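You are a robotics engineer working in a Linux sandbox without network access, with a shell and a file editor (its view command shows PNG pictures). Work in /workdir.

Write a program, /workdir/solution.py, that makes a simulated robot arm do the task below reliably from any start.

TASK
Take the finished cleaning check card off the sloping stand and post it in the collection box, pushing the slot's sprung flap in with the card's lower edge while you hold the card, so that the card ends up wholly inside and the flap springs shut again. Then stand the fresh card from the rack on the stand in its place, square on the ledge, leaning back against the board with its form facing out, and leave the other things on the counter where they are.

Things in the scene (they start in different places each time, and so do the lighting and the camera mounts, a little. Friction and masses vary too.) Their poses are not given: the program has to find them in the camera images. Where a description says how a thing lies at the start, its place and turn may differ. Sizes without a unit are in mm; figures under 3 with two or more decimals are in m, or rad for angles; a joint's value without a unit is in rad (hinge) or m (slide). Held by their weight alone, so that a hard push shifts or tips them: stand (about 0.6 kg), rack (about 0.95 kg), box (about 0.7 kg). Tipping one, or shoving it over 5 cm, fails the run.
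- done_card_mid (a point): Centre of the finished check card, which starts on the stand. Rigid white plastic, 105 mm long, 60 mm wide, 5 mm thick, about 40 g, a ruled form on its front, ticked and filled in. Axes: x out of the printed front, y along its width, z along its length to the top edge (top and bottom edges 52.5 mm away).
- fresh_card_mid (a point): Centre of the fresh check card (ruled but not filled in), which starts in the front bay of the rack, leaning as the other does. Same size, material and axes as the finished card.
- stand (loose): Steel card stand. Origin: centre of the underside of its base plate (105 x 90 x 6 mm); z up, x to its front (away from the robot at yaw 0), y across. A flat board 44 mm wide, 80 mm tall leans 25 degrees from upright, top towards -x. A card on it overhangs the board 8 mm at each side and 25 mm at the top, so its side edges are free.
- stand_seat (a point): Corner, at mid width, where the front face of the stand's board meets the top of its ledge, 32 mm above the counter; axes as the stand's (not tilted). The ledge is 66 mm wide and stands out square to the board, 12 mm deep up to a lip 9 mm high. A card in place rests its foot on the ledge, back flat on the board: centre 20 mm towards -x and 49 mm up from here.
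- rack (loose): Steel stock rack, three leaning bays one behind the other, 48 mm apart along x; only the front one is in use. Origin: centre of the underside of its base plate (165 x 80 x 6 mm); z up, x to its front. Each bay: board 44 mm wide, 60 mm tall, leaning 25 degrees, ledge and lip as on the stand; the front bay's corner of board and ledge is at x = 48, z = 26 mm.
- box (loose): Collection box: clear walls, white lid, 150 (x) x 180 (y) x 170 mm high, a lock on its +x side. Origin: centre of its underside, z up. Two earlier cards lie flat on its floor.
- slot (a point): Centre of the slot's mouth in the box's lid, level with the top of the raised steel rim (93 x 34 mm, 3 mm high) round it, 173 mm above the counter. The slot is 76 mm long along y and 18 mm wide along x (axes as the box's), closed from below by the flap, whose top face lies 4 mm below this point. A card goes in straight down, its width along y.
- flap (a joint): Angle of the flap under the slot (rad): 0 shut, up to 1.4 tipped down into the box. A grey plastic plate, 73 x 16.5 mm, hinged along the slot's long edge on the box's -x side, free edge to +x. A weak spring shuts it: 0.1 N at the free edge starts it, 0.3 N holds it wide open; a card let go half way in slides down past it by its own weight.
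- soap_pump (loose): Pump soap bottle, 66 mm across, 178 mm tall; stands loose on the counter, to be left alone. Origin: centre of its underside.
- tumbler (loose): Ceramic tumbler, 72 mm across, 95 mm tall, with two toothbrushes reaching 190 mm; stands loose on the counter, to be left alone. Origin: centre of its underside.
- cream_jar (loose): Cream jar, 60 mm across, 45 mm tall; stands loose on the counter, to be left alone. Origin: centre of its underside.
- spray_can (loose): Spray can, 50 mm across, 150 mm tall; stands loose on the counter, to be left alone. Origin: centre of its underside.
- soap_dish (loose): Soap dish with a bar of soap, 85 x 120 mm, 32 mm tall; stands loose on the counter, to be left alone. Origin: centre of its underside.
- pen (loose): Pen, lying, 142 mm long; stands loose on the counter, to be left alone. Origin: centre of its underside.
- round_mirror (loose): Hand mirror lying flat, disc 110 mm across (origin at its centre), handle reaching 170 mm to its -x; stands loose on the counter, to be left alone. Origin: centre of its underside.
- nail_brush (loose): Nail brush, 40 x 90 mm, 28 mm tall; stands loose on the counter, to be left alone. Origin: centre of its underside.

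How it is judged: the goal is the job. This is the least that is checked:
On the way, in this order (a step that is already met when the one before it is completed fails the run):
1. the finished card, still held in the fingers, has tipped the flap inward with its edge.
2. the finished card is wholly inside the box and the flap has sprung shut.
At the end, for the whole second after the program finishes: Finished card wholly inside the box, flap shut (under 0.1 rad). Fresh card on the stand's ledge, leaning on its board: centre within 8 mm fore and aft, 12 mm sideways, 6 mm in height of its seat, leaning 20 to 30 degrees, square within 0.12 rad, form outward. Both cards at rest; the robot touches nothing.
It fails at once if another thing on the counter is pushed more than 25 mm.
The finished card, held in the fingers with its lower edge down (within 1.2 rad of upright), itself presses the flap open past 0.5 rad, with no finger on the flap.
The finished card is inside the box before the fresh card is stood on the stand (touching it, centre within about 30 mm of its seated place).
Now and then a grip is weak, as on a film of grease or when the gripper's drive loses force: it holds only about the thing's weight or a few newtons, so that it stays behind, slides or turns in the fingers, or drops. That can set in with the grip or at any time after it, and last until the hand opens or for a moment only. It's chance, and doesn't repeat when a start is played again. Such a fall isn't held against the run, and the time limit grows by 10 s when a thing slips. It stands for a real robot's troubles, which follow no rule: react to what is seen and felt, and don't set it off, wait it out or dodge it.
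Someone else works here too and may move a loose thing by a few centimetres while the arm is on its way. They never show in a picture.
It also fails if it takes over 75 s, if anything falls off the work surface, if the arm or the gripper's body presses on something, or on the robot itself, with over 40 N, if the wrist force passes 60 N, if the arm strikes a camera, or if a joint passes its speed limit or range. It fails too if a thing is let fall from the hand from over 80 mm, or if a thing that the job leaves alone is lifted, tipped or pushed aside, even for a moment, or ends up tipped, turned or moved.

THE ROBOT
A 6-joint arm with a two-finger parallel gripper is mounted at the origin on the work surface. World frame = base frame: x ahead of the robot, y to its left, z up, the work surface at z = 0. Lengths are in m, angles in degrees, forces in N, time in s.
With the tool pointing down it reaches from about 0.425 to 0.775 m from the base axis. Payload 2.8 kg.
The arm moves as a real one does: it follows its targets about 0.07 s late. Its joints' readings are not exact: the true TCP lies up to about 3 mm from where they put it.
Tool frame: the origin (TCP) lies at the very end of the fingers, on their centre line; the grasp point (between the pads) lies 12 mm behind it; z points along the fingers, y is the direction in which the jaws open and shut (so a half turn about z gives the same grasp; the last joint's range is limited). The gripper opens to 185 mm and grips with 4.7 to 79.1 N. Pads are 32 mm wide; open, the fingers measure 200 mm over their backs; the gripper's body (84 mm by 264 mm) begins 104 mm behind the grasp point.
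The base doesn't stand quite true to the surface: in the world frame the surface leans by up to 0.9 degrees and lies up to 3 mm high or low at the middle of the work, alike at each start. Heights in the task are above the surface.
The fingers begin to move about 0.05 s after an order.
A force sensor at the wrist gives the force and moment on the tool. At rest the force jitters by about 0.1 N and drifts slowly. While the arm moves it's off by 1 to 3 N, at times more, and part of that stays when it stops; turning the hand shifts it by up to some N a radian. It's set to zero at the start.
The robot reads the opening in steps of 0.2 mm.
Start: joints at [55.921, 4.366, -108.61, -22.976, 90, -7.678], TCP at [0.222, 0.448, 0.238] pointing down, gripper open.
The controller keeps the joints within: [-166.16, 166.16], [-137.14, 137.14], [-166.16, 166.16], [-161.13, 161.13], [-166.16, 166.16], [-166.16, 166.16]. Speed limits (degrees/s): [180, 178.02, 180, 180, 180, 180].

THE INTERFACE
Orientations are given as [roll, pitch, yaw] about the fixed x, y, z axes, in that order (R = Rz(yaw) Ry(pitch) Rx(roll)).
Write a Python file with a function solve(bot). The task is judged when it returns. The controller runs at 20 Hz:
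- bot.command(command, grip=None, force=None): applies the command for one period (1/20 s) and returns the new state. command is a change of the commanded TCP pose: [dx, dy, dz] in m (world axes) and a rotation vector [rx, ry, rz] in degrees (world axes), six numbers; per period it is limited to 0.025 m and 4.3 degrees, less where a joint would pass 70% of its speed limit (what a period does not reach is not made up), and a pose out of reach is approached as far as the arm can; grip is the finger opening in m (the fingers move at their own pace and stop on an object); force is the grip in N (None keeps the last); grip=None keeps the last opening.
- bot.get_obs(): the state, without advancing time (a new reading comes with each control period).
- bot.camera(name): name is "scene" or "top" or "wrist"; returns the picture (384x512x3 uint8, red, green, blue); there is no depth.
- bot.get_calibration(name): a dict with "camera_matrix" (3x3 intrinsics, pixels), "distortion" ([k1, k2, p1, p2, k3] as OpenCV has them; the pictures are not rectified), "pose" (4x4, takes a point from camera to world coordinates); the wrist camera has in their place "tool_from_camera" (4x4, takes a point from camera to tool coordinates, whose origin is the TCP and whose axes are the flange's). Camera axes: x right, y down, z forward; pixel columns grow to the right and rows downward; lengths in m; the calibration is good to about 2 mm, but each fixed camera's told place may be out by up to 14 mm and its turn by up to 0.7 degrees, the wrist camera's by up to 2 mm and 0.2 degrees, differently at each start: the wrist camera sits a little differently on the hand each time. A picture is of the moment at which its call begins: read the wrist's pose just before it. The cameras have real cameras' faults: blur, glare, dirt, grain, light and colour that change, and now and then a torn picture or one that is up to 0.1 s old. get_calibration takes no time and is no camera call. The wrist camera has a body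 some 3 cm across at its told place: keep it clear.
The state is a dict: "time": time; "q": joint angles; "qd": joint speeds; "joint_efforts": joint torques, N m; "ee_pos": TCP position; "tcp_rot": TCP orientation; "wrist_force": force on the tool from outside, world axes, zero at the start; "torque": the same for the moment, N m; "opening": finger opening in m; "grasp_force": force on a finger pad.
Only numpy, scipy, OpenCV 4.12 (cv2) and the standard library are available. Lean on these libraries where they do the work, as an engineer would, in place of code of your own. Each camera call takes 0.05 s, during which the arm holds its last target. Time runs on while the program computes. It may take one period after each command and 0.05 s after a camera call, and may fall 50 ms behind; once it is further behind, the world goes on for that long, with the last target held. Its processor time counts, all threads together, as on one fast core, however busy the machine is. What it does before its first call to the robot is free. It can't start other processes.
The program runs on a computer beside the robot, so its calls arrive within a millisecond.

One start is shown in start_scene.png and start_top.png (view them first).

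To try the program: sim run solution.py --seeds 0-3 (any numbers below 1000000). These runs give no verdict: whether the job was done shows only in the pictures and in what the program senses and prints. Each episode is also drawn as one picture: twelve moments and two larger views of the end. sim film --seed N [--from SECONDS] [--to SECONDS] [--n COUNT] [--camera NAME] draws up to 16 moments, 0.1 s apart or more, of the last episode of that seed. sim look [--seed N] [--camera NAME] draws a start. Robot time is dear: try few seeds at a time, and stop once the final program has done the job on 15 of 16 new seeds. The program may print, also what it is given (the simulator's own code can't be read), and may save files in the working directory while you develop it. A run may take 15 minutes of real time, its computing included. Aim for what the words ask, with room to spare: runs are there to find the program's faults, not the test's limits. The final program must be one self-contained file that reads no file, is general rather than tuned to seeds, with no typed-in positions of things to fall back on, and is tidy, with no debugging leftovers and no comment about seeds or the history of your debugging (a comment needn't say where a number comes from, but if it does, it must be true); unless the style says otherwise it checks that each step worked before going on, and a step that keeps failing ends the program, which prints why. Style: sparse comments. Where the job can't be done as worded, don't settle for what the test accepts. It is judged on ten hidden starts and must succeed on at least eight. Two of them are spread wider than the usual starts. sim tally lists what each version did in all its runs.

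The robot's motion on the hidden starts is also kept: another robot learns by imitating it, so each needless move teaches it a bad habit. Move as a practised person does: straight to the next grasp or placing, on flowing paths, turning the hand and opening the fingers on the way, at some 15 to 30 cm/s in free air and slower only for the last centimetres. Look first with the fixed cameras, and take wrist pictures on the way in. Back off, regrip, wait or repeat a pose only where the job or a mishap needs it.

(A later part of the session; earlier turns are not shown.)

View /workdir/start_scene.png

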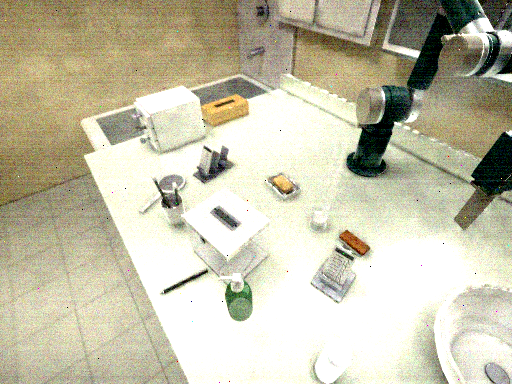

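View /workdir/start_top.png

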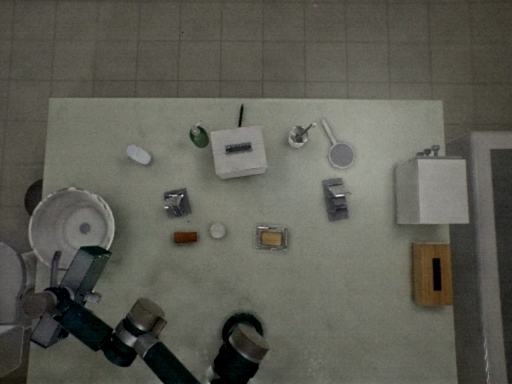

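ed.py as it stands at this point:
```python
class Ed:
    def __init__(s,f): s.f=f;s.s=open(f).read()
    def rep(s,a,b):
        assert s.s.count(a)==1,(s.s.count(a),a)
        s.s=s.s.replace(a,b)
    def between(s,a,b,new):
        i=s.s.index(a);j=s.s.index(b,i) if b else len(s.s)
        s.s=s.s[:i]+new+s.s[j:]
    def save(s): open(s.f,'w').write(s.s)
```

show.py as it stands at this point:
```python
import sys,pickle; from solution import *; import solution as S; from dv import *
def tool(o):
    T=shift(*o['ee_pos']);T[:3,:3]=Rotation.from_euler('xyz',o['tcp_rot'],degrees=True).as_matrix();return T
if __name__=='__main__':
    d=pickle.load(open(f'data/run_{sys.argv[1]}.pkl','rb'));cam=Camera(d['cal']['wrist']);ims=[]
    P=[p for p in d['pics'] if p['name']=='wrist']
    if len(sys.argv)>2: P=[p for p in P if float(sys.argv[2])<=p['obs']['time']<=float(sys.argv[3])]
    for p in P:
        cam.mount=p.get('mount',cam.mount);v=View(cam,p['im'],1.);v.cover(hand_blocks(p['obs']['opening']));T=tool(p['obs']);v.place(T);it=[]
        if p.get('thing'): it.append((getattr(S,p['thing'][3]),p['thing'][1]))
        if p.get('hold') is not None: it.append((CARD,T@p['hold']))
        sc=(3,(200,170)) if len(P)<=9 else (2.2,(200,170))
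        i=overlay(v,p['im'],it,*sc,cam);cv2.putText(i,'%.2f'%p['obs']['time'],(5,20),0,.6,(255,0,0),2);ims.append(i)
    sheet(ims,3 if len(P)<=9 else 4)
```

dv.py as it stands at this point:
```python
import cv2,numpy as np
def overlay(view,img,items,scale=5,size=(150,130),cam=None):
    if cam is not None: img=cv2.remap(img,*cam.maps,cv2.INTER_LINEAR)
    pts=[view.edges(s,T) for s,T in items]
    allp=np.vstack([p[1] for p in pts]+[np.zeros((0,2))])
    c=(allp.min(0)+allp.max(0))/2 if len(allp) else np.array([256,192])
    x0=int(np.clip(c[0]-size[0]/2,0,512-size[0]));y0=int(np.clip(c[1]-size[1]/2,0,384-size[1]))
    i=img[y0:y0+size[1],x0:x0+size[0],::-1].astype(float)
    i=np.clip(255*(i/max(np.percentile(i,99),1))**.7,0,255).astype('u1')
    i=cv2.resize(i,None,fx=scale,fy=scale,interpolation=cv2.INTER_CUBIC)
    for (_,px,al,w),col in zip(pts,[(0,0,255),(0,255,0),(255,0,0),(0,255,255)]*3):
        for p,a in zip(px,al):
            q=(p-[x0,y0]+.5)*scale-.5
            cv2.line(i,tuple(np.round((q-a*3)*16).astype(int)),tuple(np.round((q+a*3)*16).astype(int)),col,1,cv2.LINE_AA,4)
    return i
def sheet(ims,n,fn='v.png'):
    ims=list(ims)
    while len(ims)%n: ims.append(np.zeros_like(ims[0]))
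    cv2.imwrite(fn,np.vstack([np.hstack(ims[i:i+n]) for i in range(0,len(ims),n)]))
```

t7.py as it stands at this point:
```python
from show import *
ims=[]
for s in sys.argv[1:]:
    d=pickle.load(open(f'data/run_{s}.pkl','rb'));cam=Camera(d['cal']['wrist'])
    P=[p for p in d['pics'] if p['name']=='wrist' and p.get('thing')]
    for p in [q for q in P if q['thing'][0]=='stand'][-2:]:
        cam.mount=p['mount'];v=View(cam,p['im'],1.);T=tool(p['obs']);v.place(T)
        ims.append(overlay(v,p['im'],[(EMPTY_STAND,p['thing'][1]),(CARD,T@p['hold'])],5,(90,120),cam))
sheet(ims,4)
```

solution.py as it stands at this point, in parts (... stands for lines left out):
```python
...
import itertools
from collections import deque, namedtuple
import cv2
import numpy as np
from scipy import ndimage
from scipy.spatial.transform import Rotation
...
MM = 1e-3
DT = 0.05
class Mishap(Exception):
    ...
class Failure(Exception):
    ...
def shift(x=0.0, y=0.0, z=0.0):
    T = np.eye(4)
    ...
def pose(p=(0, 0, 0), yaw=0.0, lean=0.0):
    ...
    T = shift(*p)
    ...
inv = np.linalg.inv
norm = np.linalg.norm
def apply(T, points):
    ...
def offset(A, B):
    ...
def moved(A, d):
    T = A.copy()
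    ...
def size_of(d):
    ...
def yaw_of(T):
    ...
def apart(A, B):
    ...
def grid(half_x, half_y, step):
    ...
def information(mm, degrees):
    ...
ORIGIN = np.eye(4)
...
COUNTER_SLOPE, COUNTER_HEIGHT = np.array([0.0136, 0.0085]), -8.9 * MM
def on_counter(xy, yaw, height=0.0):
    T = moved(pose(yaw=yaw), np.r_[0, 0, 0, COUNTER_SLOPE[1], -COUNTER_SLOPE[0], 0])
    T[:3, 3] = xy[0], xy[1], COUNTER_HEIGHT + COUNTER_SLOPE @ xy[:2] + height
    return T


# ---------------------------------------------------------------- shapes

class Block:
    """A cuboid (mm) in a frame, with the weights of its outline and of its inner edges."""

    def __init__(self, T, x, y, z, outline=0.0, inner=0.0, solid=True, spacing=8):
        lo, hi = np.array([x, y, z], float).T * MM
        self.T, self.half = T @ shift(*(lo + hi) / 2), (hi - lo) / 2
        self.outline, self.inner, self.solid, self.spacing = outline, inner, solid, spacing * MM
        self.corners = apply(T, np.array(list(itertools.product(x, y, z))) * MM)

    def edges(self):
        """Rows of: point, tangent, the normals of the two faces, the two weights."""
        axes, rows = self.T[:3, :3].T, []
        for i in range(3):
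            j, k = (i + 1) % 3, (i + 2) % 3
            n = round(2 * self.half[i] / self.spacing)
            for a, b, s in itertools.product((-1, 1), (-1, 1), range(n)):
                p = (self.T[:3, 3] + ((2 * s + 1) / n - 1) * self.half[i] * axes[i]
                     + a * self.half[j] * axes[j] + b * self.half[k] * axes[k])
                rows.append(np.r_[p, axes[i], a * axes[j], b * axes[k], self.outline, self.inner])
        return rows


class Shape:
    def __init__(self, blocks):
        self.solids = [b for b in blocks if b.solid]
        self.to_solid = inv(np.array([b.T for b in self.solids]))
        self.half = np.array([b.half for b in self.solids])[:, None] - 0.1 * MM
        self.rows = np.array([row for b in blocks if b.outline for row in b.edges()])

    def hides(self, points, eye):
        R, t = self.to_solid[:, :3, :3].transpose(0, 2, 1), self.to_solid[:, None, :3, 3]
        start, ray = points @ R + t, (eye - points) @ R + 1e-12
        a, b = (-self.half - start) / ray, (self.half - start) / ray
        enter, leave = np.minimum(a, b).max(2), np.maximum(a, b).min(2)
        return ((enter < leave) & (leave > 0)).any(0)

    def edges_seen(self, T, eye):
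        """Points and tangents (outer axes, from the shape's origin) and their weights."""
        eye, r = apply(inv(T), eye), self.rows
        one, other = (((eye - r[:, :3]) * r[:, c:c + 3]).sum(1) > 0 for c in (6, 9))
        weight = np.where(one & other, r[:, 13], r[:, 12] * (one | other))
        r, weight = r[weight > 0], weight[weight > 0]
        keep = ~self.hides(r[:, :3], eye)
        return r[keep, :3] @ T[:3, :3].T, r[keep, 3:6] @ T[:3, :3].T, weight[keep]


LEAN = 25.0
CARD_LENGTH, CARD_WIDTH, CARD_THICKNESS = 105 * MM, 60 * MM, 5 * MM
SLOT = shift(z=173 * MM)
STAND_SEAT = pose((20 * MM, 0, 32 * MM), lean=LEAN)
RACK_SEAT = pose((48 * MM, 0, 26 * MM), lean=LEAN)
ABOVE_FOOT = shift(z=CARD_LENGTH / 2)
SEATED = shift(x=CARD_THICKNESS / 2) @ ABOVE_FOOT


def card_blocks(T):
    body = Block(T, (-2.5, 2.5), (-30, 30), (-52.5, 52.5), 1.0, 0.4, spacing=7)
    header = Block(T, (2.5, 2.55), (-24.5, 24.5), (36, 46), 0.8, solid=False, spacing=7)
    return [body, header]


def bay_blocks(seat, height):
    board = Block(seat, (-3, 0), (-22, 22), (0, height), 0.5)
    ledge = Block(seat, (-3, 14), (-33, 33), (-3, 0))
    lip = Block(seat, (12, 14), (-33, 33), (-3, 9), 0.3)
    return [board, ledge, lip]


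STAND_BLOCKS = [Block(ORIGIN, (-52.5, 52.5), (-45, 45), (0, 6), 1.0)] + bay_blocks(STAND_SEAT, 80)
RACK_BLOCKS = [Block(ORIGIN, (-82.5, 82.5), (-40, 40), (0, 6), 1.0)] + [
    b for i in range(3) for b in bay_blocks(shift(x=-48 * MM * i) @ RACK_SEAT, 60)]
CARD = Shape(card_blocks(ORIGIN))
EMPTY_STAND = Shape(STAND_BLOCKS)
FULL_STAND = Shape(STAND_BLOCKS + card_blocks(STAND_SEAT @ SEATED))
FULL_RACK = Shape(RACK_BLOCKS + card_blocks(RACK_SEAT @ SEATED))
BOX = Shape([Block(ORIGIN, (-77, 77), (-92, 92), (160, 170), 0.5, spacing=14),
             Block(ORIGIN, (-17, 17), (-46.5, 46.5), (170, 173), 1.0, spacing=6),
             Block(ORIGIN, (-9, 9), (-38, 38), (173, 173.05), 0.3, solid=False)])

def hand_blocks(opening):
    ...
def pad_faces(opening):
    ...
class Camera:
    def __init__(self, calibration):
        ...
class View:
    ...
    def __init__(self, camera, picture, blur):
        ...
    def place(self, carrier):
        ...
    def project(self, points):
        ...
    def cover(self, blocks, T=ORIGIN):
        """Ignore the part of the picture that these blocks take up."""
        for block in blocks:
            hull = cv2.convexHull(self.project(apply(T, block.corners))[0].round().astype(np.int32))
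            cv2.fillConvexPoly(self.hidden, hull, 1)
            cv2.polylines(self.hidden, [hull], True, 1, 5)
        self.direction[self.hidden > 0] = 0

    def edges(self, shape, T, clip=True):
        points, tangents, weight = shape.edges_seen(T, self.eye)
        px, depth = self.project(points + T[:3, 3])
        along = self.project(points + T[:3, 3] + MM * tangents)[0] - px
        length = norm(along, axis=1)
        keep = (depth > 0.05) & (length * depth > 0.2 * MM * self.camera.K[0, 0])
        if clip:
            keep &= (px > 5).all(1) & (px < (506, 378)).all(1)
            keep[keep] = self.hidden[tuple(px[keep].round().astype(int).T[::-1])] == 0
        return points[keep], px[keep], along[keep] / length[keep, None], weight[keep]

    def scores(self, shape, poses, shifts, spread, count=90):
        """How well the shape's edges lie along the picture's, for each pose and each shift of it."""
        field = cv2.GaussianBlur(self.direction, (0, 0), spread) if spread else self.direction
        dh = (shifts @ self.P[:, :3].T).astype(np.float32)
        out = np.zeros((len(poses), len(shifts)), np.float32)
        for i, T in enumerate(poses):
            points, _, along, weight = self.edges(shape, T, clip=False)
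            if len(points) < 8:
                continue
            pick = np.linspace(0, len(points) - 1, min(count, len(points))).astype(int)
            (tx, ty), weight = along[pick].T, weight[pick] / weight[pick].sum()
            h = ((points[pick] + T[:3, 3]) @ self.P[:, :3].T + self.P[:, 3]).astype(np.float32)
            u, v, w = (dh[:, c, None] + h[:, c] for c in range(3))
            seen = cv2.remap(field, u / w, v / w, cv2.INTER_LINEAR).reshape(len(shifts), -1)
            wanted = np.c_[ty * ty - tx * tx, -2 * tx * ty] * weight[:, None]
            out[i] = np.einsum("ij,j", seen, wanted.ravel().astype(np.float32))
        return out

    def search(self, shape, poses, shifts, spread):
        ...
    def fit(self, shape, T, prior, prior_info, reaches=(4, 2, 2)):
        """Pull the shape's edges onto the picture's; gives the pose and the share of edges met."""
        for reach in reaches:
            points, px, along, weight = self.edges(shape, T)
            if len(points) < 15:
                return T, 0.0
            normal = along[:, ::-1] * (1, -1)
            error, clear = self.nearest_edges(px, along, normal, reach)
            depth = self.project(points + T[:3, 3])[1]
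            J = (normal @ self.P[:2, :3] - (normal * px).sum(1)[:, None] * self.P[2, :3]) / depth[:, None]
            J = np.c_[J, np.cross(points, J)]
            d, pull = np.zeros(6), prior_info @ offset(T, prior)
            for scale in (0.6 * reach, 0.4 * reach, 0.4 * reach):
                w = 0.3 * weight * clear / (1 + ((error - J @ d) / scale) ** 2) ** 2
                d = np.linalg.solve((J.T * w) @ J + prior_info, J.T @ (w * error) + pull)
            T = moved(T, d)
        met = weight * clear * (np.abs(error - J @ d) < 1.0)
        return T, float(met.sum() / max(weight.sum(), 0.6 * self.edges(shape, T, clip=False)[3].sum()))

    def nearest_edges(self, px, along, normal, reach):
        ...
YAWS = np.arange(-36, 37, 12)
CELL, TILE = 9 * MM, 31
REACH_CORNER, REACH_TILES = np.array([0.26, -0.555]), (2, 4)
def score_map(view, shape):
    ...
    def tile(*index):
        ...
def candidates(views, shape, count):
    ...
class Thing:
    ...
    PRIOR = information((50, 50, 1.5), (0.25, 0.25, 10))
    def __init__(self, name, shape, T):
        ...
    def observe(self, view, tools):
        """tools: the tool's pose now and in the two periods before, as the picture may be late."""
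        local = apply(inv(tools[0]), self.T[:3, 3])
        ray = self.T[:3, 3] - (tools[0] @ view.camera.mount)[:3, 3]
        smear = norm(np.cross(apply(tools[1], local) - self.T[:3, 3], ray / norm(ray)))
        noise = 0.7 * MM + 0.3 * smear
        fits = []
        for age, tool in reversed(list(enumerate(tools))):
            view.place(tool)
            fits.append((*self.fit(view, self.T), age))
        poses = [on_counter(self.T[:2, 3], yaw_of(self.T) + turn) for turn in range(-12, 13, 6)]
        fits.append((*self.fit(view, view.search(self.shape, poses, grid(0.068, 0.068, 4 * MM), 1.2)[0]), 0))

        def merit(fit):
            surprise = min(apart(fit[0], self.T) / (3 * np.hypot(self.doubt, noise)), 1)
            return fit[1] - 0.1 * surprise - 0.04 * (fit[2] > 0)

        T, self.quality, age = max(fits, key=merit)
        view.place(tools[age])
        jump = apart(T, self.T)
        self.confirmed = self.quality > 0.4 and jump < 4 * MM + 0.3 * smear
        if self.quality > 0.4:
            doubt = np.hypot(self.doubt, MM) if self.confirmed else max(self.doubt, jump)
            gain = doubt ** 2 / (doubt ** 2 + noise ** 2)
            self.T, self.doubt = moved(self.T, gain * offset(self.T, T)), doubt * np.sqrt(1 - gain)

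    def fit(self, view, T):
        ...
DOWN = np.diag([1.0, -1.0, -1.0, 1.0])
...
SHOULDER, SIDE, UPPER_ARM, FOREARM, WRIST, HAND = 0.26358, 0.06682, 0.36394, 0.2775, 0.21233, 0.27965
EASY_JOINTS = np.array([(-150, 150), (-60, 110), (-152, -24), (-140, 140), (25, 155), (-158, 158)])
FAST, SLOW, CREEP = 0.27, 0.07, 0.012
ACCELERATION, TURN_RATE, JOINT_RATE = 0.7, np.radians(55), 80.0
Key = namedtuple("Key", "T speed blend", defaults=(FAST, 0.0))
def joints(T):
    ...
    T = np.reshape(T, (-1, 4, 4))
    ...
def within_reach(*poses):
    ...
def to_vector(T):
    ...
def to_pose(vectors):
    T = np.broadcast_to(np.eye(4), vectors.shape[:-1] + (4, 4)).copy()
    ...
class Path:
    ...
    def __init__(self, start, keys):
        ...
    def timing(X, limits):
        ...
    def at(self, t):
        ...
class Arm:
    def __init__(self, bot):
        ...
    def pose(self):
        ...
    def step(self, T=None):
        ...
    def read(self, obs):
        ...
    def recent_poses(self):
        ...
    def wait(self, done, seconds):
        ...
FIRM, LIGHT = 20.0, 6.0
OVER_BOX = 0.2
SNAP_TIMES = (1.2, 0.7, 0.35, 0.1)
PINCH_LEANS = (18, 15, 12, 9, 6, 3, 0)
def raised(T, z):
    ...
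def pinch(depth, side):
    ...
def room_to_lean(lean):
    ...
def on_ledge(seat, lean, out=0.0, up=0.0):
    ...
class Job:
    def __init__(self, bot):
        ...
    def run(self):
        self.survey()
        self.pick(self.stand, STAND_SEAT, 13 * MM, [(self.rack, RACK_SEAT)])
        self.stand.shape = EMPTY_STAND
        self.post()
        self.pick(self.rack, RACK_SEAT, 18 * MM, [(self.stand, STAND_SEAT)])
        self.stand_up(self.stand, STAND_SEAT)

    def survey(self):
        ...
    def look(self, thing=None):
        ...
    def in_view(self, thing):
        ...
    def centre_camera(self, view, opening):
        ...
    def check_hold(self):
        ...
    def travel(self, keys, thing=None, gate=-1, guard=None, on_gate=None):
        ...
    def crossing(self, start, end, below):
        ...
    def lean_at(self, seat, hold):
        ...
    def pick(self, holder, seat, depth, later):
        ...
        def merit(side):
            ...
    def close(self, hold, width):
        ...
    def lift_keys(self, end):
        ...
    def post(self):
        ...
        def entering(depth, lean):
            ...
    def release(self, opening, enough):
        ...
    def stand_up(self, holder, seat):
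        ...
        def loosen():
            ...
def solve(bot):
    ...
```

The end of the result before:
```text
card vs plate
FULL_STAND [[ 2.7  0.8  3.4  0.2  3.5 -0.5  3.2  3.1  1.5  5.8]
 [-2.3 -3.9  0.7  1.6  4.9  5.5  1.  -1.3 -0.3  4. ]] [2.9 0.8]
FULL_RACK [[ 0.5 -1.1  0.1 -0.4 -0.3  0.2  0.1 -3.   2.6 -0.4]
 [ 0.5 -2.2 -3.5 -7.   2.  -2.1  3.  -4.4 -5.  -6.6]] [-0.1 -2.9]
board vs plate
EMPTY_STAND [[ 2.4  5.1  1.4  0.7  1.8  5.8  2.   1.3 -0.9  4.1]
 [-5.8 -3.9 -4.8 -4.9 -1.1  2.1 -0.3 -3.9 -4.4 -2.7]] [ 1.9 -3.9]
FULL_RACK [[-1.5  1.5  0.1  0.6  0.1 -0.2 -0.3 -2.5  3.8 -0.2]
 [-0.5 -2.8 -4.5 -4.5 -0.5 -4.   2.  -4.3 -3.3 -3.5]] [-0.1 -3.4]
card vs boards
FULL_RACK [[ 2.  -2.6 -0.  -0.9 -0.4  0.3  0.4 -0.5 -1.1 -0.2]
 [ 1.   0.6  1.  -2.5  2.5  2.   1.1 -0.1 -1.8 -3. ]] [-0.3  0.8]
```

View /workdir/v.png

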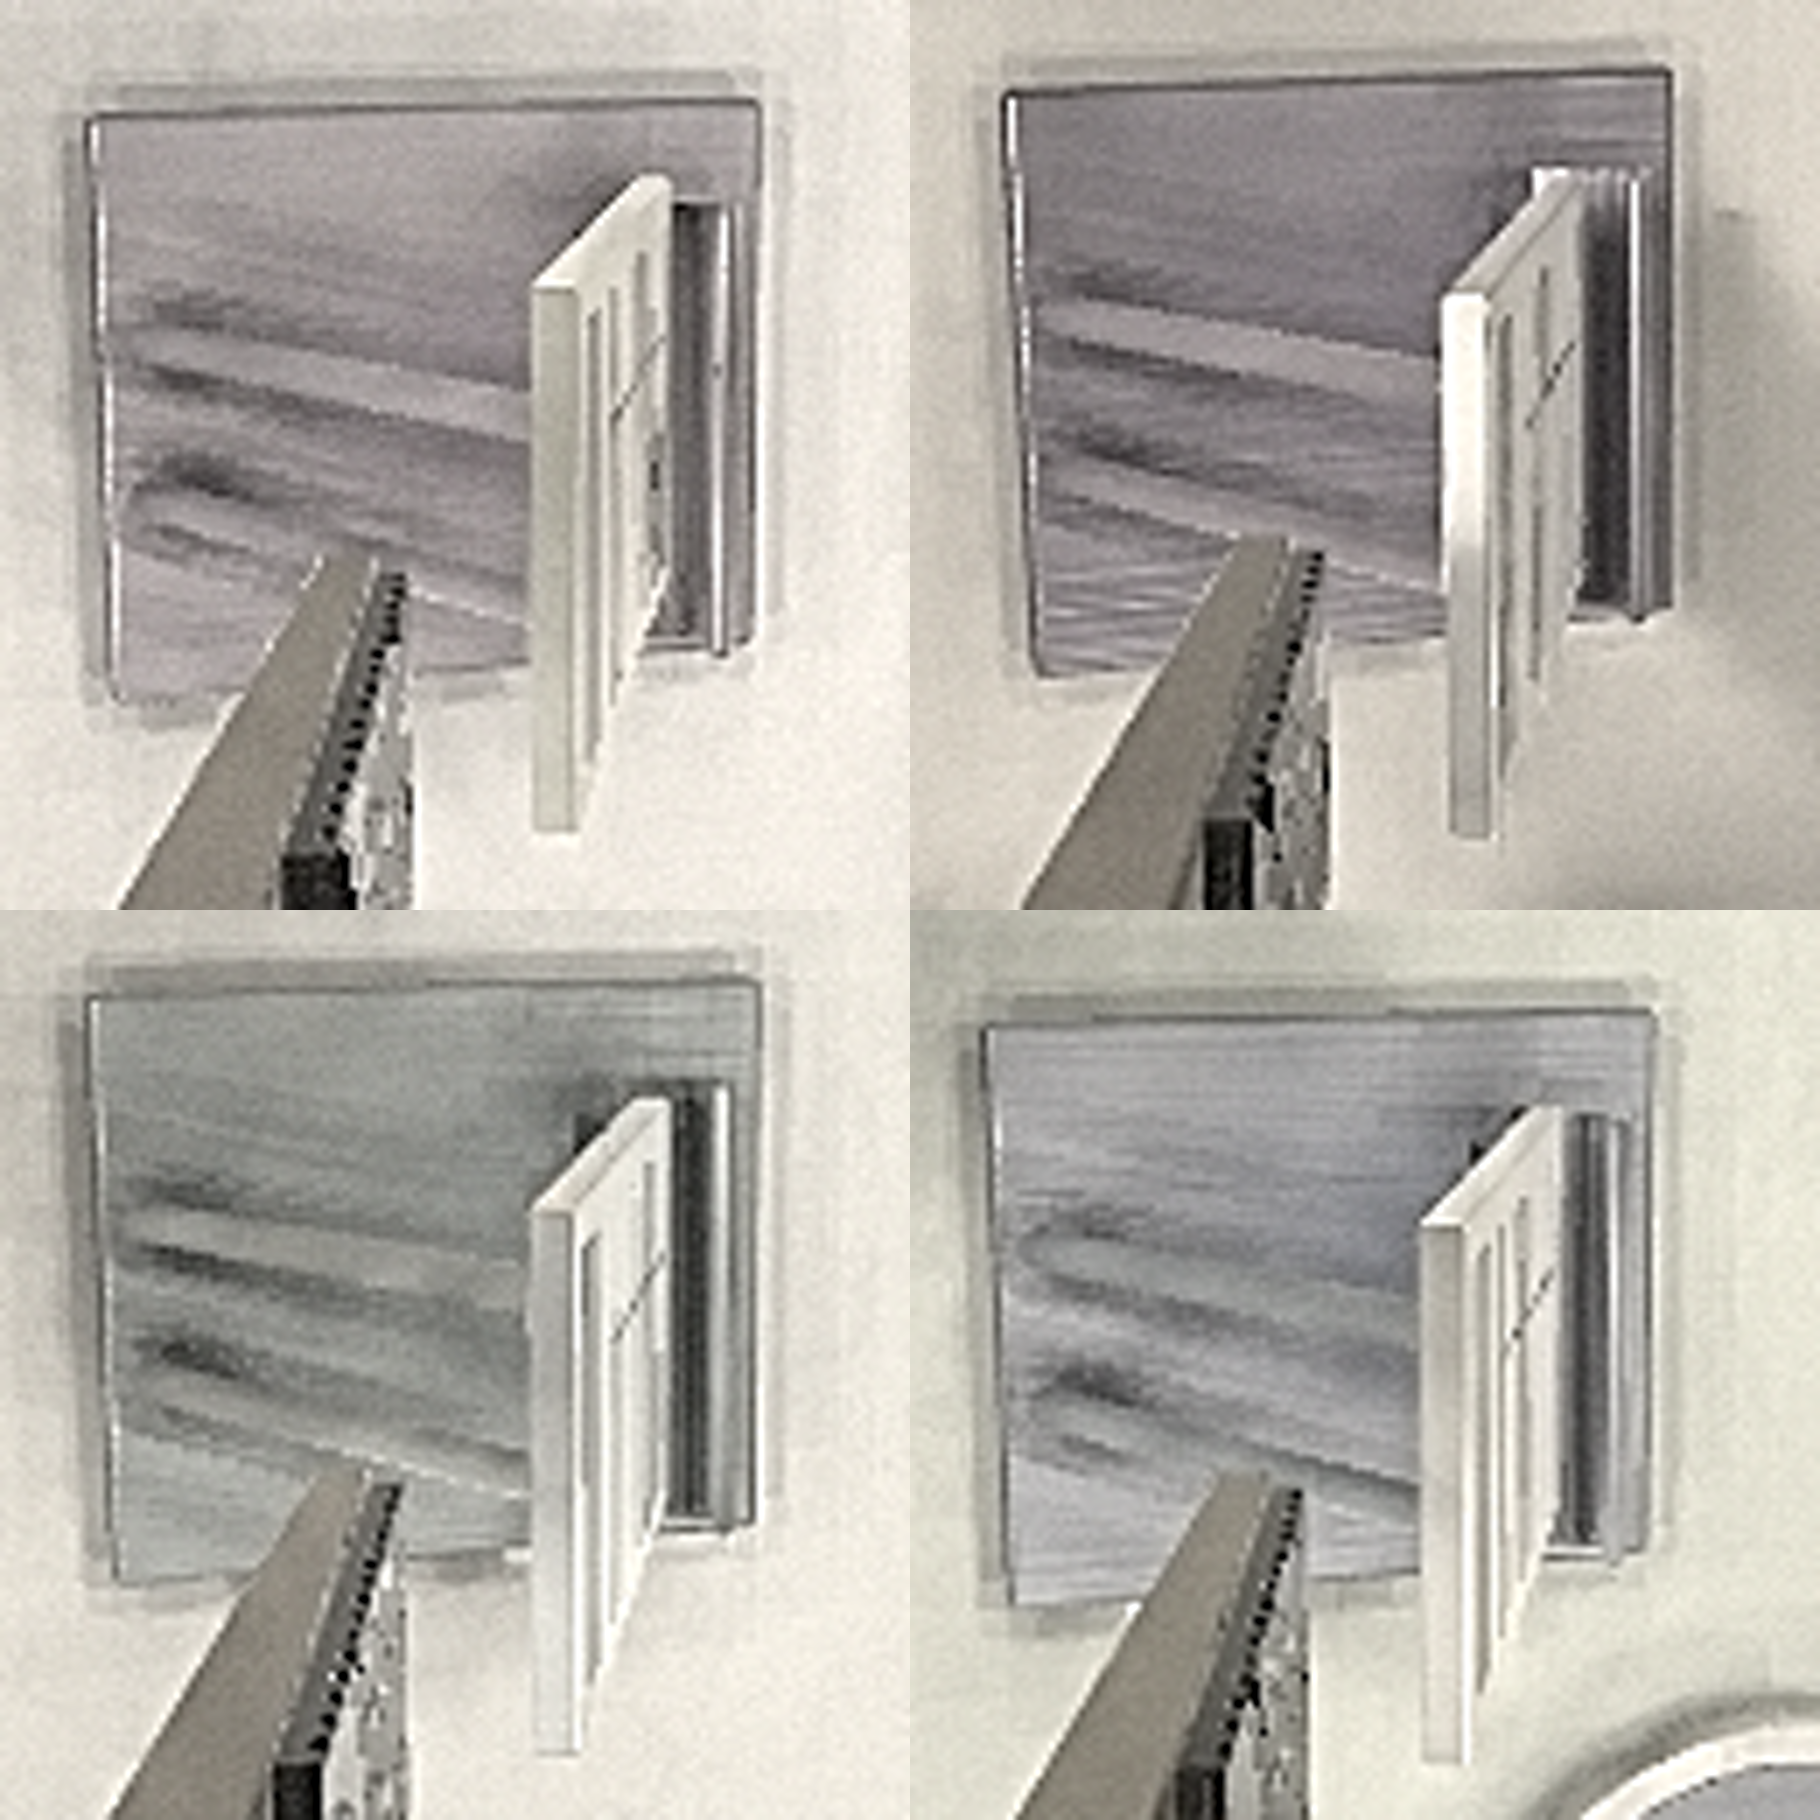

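```bash
cd /workdir; python3 - <<'E'
from ed import Ed
e=Ed('solution.py')
e.rep('''    """A cuboid (mm) in a frame, with the weights of its outline and of its inner edges."""

    def __init__(self, T, x, y, z, outline=0.0, inner=0.0, solid=True, spacing=8):''','''    """A cuboid (mm) in a frame, with the weights of its outline and of its inner edges.

    trust scales these in the close fit: shadows blur the edges that lie on the counter.
    """

    def __init__(self, T, x, y, z, outline=0.0, inner=0.0, trust=1.0, solid=True, spacing=8):''')
e.rep("        self.outline, self.inner, self.solid, self.spacing = outline, inner, solid, spacing * MM\n","        self.weights, self.solid, self.spacing = (outline, inner, trust), solid, spacing * MM\n")
e.rep("the two weights.","the three weights.")
e.rep("b * axes[k], self.outline, self.inner])","b * axes[k], self.weights])")
e.rep("if b.outline for","if b.weights[0] for")
e.rep("def edges_seen(self, T, eye):","def edges_seen(self, T, eye, close):")
e.rep("r[:, 12] * (one | other))\n","r[:, 12] * (one | other)) * (r[:, 14] if close else 1)\n")
e.rep("def edges(self, shape, T, clip=True):\n        points, tangents, weight = shape.edges_seen(T, self.eye)","def edges(self, shape, T, close=True):\n        \"\"\"The shape's edge points in the picture; the last item tells those in plain view.\"\"\"\n        points, tangents, weight = shape.edges_seen(T, self.eye, close)")
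e.between("        if clip:\n","    def scores",'''        plain = keep & (px > 5).all(1) & (px < (506, 378)).all(1)
        plain[plain] = self.hidden[tuple(px[plain].round().astype(int).T[::-1])] == 0
        return points[keep], px[keep], along[keep] / length[keep, None], weight[keep], plain[keep]

''')
e.rep("points, _, along, weight = self.edges(shape, T, clip=False)","points, _, along, weight, _ = self.edges(shape, T, close=False)")
e.rep("            points, px, along, weight = self.edges(shape, T)\n","            *edges, plain = self.edges(shape, T)\n            points, px, along, weight = (a[plain] for a in edges)\n")
e.rep("0.6 * self.edges(shape, T, clip=False)[3].sum()","0.6 * edges[3].sum()")
e.rep("pose((20 * MM, 0, 32","pose((22 * MM, 0, 32")
e.between("def card_blocks","CARD = Shape",'''def card_blocks(T):
    body = Block(T, (-2.5, 2.5), (-30, 30), (-52.5, 52.5), 1.0, 0.4, spacing=5)
    header = Block(T, (2.5, 2.55), (-24.5, 24.5), (36, 46), 0.8, solid=False, spacing=7)
    return [body, header]


def bay_blocks(seat, height, trust):
    board = Block(seat, (-3, 0), (-22, 22), (0, height), 0.5, 0.3, trust, spacing=6)
    ledge = Block(seat, (-3, 14), (-33, 33), (-3, 0))
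    lip = Block(seat, (12, 14), (-33, 33), (-3, 9), 0.3, 0, trust)
    return [board, ledge, lip]


STAND_BLOCKS = [Block(ORIGIN, (-52.5, 52.5), (-45, 45), (0, 6), 1.0, 0, 0.3)] + bay_blocks(STAND_SEAT, 80, 1.5)
RACK_BLOCKS = [Block(ORIGIN, (-82.5, 82.5), (-40, 40), (0, 6), 1.0, 0, 0.2)] + [
    b for i in range(3) for b in bay_blocks(shift(x=-48 * MM * i) @ RACK_SEAT, 60, 0.5)]
''')
e.rep("""        fits.append((*self.fit(view, view.search(self.shape, poses, grid(0.068, 0.068, 4 * MM), 1.2)[0]), 0))
""","""        rough, self.score = view.search(self.shape, poses, grid(0.068, 0.068, 4 * MM), 1.2)
        self.rough = rough
        fits.append((*self.fit(view, rough), 0))
""")
e.save()
e=Ed('dv.py');e.rep("pts=[view.edges(s,T) for s,T in items]","pts=[[a[e[4]] for a in e[:4]] for e in [view.edges(s,T) for s,T in items]]");e.save()
E
cat > replay.py <<'E'
from show import *
np.set_printoptions(precision=1,suppress=True,linewidth=200)
ims=[];which=sys.argv[1]
for s in sys.argv[2:]:
    d=pickle.load(open(f'data/run_{s}.pkl','rb'));cam=Camera(d['cal']['wrist'])
    O=[l[3] for l in d['log']]+[p['obs'] for p in d['pics']];ts=np.array([o['time'] for o in O])
    P=[p for p in d['pics'] if p.get('thing') and p['thing'][3]==which and (which!='BOX' or p['hold'] is not None)]
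    th=Thing('x',getattr(S,which),P[0]['thing'][2])
    if which=='EMPTY_STAND': th.doubt=.001
    line=[]
    for p in P:
        cam.mount=p['mount'];v=View(cam,p['im'],1.);v.cover(hand_blocks(p['obs']['opening']))
        if p['hold'] is not None: v.cover(CARD.solids,p['hold'])
        tools=[tool(O[np.abs(p['obs']['time']-a*.05-ts).argmin()]) for a in range(3)]
        th.observe(v,tools);line.append((th.T,th.quality,th.score,th.rough,th.confirmed))
    print(s,*['| %s%.0f q%.2f s%.2f r%.0f %s'%((T-th.T)[:2,3]*1e3,yaw_of(T)-yaw_of(th.T),q,sc,apart(r,th.T)*1e3,'ok' if c else '--') for T,q,sc,r,c in line],'vs old',(th.T-p['thing'][1])[:3,3]*1e3)
    i=overlay(v,p['im'],[(th.shape,th.T)],3.6,(125,115),cam);cv2.putText(i,s,(5,20),0,.7,(255,0,0),2);ims.append(i)
sheet(ims,4)
E
for k in BOX FULL_STAND FULL_RACK EMPTY_STAND; do echo $k; python3 replay.py $k {1..10}; cp v.png v_$k.png; done
```

View /workdir/v_EMPTY_STAND.png

View /workdir/v_FULL_RACK.png

```text
BOX
1 | [0.3 2.2]-0 q0.52 s0.30 r1 -- | [0.2 1.2]-0 q0.81 s0.69 r2 ok | [0.1 0.7]-1 q0.74 s0.57 r1 ok | [0. 0.]0 q0.66 s0.38 r1 ok vs old [0. 0. 0.]
2 | [ 0.4 -2.9]0 q0.54 s0.49 r2 -- | [ 0.1 -1.8]0 q0.77 s0.58 r3 ok | [0. 0.]0 q0.88 s0.59 r2 ok vs old [0. 0. 0.]
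3 | [ 14.1 -22.7]1 q0.39 s0.38 r2 -- | [ 14.1 -22.7]1 q0.38 s0.47 r6 -- | [0.3 0.3]0 q0.56 s0.41 r2 -- | [0. 0.]0 q0.64 s0.40 r0 ok vs old [0. 0. 0.]
4 | [-0.6 -1.9]0 q0.69 s0.47 r1 -- | [ 0.2 -1. ]0 q0.59 s0.43 r2 ok | [0. 0.]0 q0.71 s0.40 r7 ok vs old [0. 0. 0.]
5 | [-0.6 -0.3]0 q0.75 s0.42 r2 ok | [0. 0.]0 q0.77 s0.46 r1 ok vs old [0. 0. 0.]
6 | [-2.7  3. ]-1 q0.43 s0.15 r5 ok | [0. 0.]0 q0.44 s0.15 r2 ok vs old [0. 0. 0.]
7 | [0.3 0. ]-0 q0.78 s0.67 r1 -- | [0.4 0.4]-0 q0.66 s0.58 r0 ok | [0. 0.]0 q0.54 s0.43 r1 ok vs old [0. 0. 0.]
8 | [ 5.6 -0.7]1 q0.44 s0.31 r34 ok | [ 0.5 -0.2]-0 q0.77 s0.36 r2 -- | [0. 0.]0 q0.63 s0.36 r0 ok vs old [0. 0. 0.]
9 | [-0.4  8.5]-1 q0.55 s0.29 r6 ok | [-0.2  0.1]-0 q0.78 s0.41 r1 -- | [0. 0.]0 q0.66 s0.39 r0 ok vs old [0. 0. 0.]
10 | [-0.1  0.4]-0 q0.53 s0.53 r1 ok | [-0.1  0.4]0 q0.58 s0.63 r0 ok | [0. 0.]0 q0.59 s0.45 r0 ok vs old [0. 0. 0.]
FULL_STAND
1 | [-2.3 25. ]-1 q0.22 s0.15 r92 -- | [  6.4 -15.5]2 q0.72 s0.43 r16 -- | [ 0.2 -0.3]-0 q0.65 s0.58 r2 -- | [0. 0.]0 q0.71 s0.64 r0 ok vs old [-1.2 -2.5  0.1]
2 | [12.4  8.7]-3 q0.24 s0.31 r108 -- | [ 1.5 -7.3]-3 q0.56 s0.45 r11 -- | [ 4.2 -9. ]-3 q0.61 s0.57 r13 ok | [ 0.1 -0.3]-0 q0.81 s0.65 r1 -- | [0. 0.]0 q0.83 s0.54 r6 ok vs old [-2.8  0.2 -0.2]
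3 | [3.7 6. ]4 q0.52 s0.58 r3 ok | [0.7 0.5]0 q0.77 s0.56 r2 -- | [0. 0.]0 q0.73 s0.53 r1 ok vs old [-2.3 -1.5  0. ]
4 | [ 2.9 -6.9]3 q0.59 s0.53 r10 -- | [-0.5  0.9]0 q0.79 s0.57 r2 -- | [0. 0.]0 q0.72 s0.51 r1 ok vs old [-0.2 -1.1 -0. ]
5 | [-0.8  0.2]0 q0.64 s0.41 r3 ok | [ 0.  -0.2]0 q0.54 s0.46 r12 ok | [-0.2  0. ]-0 q0.59 s0.61 r0 ok | [0. 0.]0 q0.66 s0.55 r4 ok vs old [-0.6  1.3  0.1]
6 | [-6.  2.]1 q0.39 s0.34 r3 -- | [-9.   5.7]-1 q0.63 s0.40 r26 ok | [ 2.6 -0.9]-1 q0.62 s0.44 r4 -- | [0. 0.]0 q0.68 s0.44 r2 ok vs old [-6.   0.6 -0.2]
7 | [-1.9  3.1]-2 q0.65 s0.46 r4 ok | [-0.   1.5]-1 q0.76 s0.62 r4 ok | [0. 0.]0 q0.73 s0.61 r2 ok vs old [-1.5 -3.7 -0.1]
8 | [ 9.2 -0.2]-1 q0.34 s0.29 r5 -- | [8.2 0. ]-2 q0.46 s0.37 r5 ok | [0.6 0.2]-1 q0.71 s0.57 r0 -- | [0. 0.]0 q0.73 s0.59 r1 ok vs old [-1.7 -1.  -0.1]
9 | [3.6 6.7]0 q0.36 s0.28 r5 -- | [-0.3  0.3]0 q0.48 s0.36 r1 ok | [0.1 0.1]-0 q0.76 s0.64 r0 ok | [0. 0.]0 q0.73 s0.65 r0 ok vs old [-1.5 -0.6 -0.5]
10 | [ 6.3 -8.1]1 q0.70 s0.44 r11 -- | [ 0.2 -0.5]-0 q0.76 s0.56 r2 -- | [0. 0.]0 q0.66 s0.58 r1 ok vs old [-1.9 -0.4 -0.3]
FULL_RACK
1 | [0.2 9. ]-1 q0.43 s0.27 r10 ok | [0.2 3. ]0 q0.64 s0.49 r1 -- | [-1.7  2.2]1 q0.67 s0.52 r5 ok | [0. 0.]0 q0.65 s0.45 r2 ok vs old [-0.1  1.1  0.5]
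2 | [1.1 1.1]1 q0.51 s0.40 r1 -- | [2.  0.5]1 q0.58 s0.63 r17 ok | [1.  0.3]1 q0.78 s0.61 r2 ok | [0. 0.]0 q0.81 s0.57 r3 ok vs old [-0.4 -0.4  0.2]
3 | [ 0.2 -3.5]-1 q0.62 s0.60 r14 ok | [-0.  -1.9]-1 q0.75 s0.55 r9 ok | [0. 0.]0 q0.77 s0.53 r2 ok vs old [0.1 1.  0.2]
4 | [-3.5 14.5]-1 q0.59 s0.55 r17 -- | [-1.3  1. ]-2 q0.64 s0.51 r3 -- | [0.  0.3]-0 q0.70 s0.49 r2 ok | [0. 0.]0 q0.74 s0.59 r0 ok vs old [-0.1 -0.4  0.1]
5 | [-2.6  0.2]-0 q0.27 s0.27 r1 -- | [-0.  -0.1]0 q0.68 s0.55 r1 ok | [0. 0.]0 q0.71 s0.61 r0 ok vs old [-0.   0.9  0.4]
6 | [ 0.3 -0.4]-1 q0.47 s0.25 r2 -- | [ 0.1 -0.1]-0 q0.71 s0.48 r1 ok | [0. 0.]0 q0.71 s0.51 r0 ok vs old [0.  0.  0.1]
7 | [ 0.6 -0.7]0 q0.43 s0.47 r1 -- | [-0.  -0.8]0 q0.53 s0.61 r1 ok | [ 0.6 -0.8]0 q0.78 s0.57 r5 ok | [0. 0.]0 q0.75 s0.54 r1 ok vs old [-0.1  0.2  0.2]
8 | [ 1.8 -8.4]-0 q0.68 s0.41 r8 -- | [ 0.1 -0.3]-0 q0.80 s0.52 r2 -- | [0. 0.]0 q0.72 s0.62 r0 ok vs old [-0.1  0.4  0.3]
9 | [1.1 1.9]0 q0.67 s0.40 r6 -- | [ 0.6 -0. ]-0 q0.76 s0.57 r2 ok | [0. 0.]0 q0.70 s0.58 r1 ok vs old [-1.9 -3.8  0.3]
10 | [1.4 6.1]1 q0.72 s0.54 r20 ok | [0.4 1.9]0 q0.71 s0.54 r3 ok | [0. 0.]0 q0.77 s0.53 r2 ok vs old [-0.   0.4  0.3]
EMPTY_STAND
1 | [2.3 0.2]-0 q0.17 s0.13 r16 -- | [2.1 0.1]-0 q0.41 s0.37 r2 ok | [0.6 0.7]-0 q0.64 s0.54 r2 ok | [0. 0.]0 q0.61 s0.49 r1 ok vs old [ 1.7  0.7 -0.1]
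2 | [2.5 0.2]0 q0.17 s0.15 r8 -- | [ 2.2 -0.3]0 q0.71 s0.49 r8 ok | [ 0.9 -0.1]0 q0.68 s0.47 r4 ok | [0. 0.]0 q0.65 s0.44 r4 ok vs old [-0.9 -3.9 -0. ]
3 | [-1.6  0.1]-1 q0.63 s0.51 r7 ok | [-1.5 -0.9]-1 q0.55 s0.53 r10 ok | [0. 0.]0 q0.55 s0.35 r2 ok vs old [ 2.5 -0.8  0.1]
4 | [1.3 2.4]-1 q0.65 s0.54 r10 ok | [0.5 1.2]-1 q0.66 s0.48 r3 ok | [0. 0.]0 q0.70 s0.46 r1 ok vs old [-1.7 -2.8 -0.1]
5 | [0.7 0.2]-0 q0.61 s0.60 r1 ok | [0.7 0.3]-0 q0.62 s0.66 r1 ok | [0.2 0.1]-0 q0.71 s0.52 r1 ok | [0. 0.]0 q0.59 s0.50 r0 ok vs old [-1.3  0.4 -0. ]
6 | [4.9 2.5]-1 q0.48 s0.44 r3 ok | [4.2 2.3]-0 q0.56 s0.48 r3 ok | [3.5 2.6]0 q0.52 s0.34 r2 ok | [3.2 3. ]-0 q0.52 s0.32 r3 ok | [0. 0.]0 q0.61 s0.29 r1 -- vs old [-1.3  1.4 -0.1]
7 | [ -0.8 -14.8]-1 q0.65 s0.58 r16 -- | [0.  0.7]-1 q0.64 s0.42 r1 -- | [0.2 0.3]-0 q0.58 s0.41 r5 ok | [0. 0.]0 q0.61 s0.43 r0 ok vs old [-0.9  0.7  0. ]
8 | [2.  1.3]-1 q0.53 s0.56 r3 ok | [1.9 1.9]-0 q0.68 s0.64 r17 ok | [0.2 1.5]1 q0.54 s0.44 r3 ok | [0. 0.]0 q0.67 s0.44 r1 ok vs old [-0.4 -2.8 -0.1]
9 | [-0.3 -0.9]0 q0.59 s0.57 r5 ok | [-0.4 -1.1]0 q0.64 s0.63 r3 ok | [-0.3 -0.8]0 q0.46 s0.46 r1 ok | [0. 0.]0 q0.57 s0.42 r1 ok vs old [-0.4  3.7  0.1]
10 | [-1.2 -1.5]0 q0.53 s0.56 r2 ok | [-1.  -1.4]0 q0.59 s0.51 r2 ok | [0. 0.]0 q0.56 s0.43 r2 ok vs old [ 0.9  0.4 -0.2]
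```

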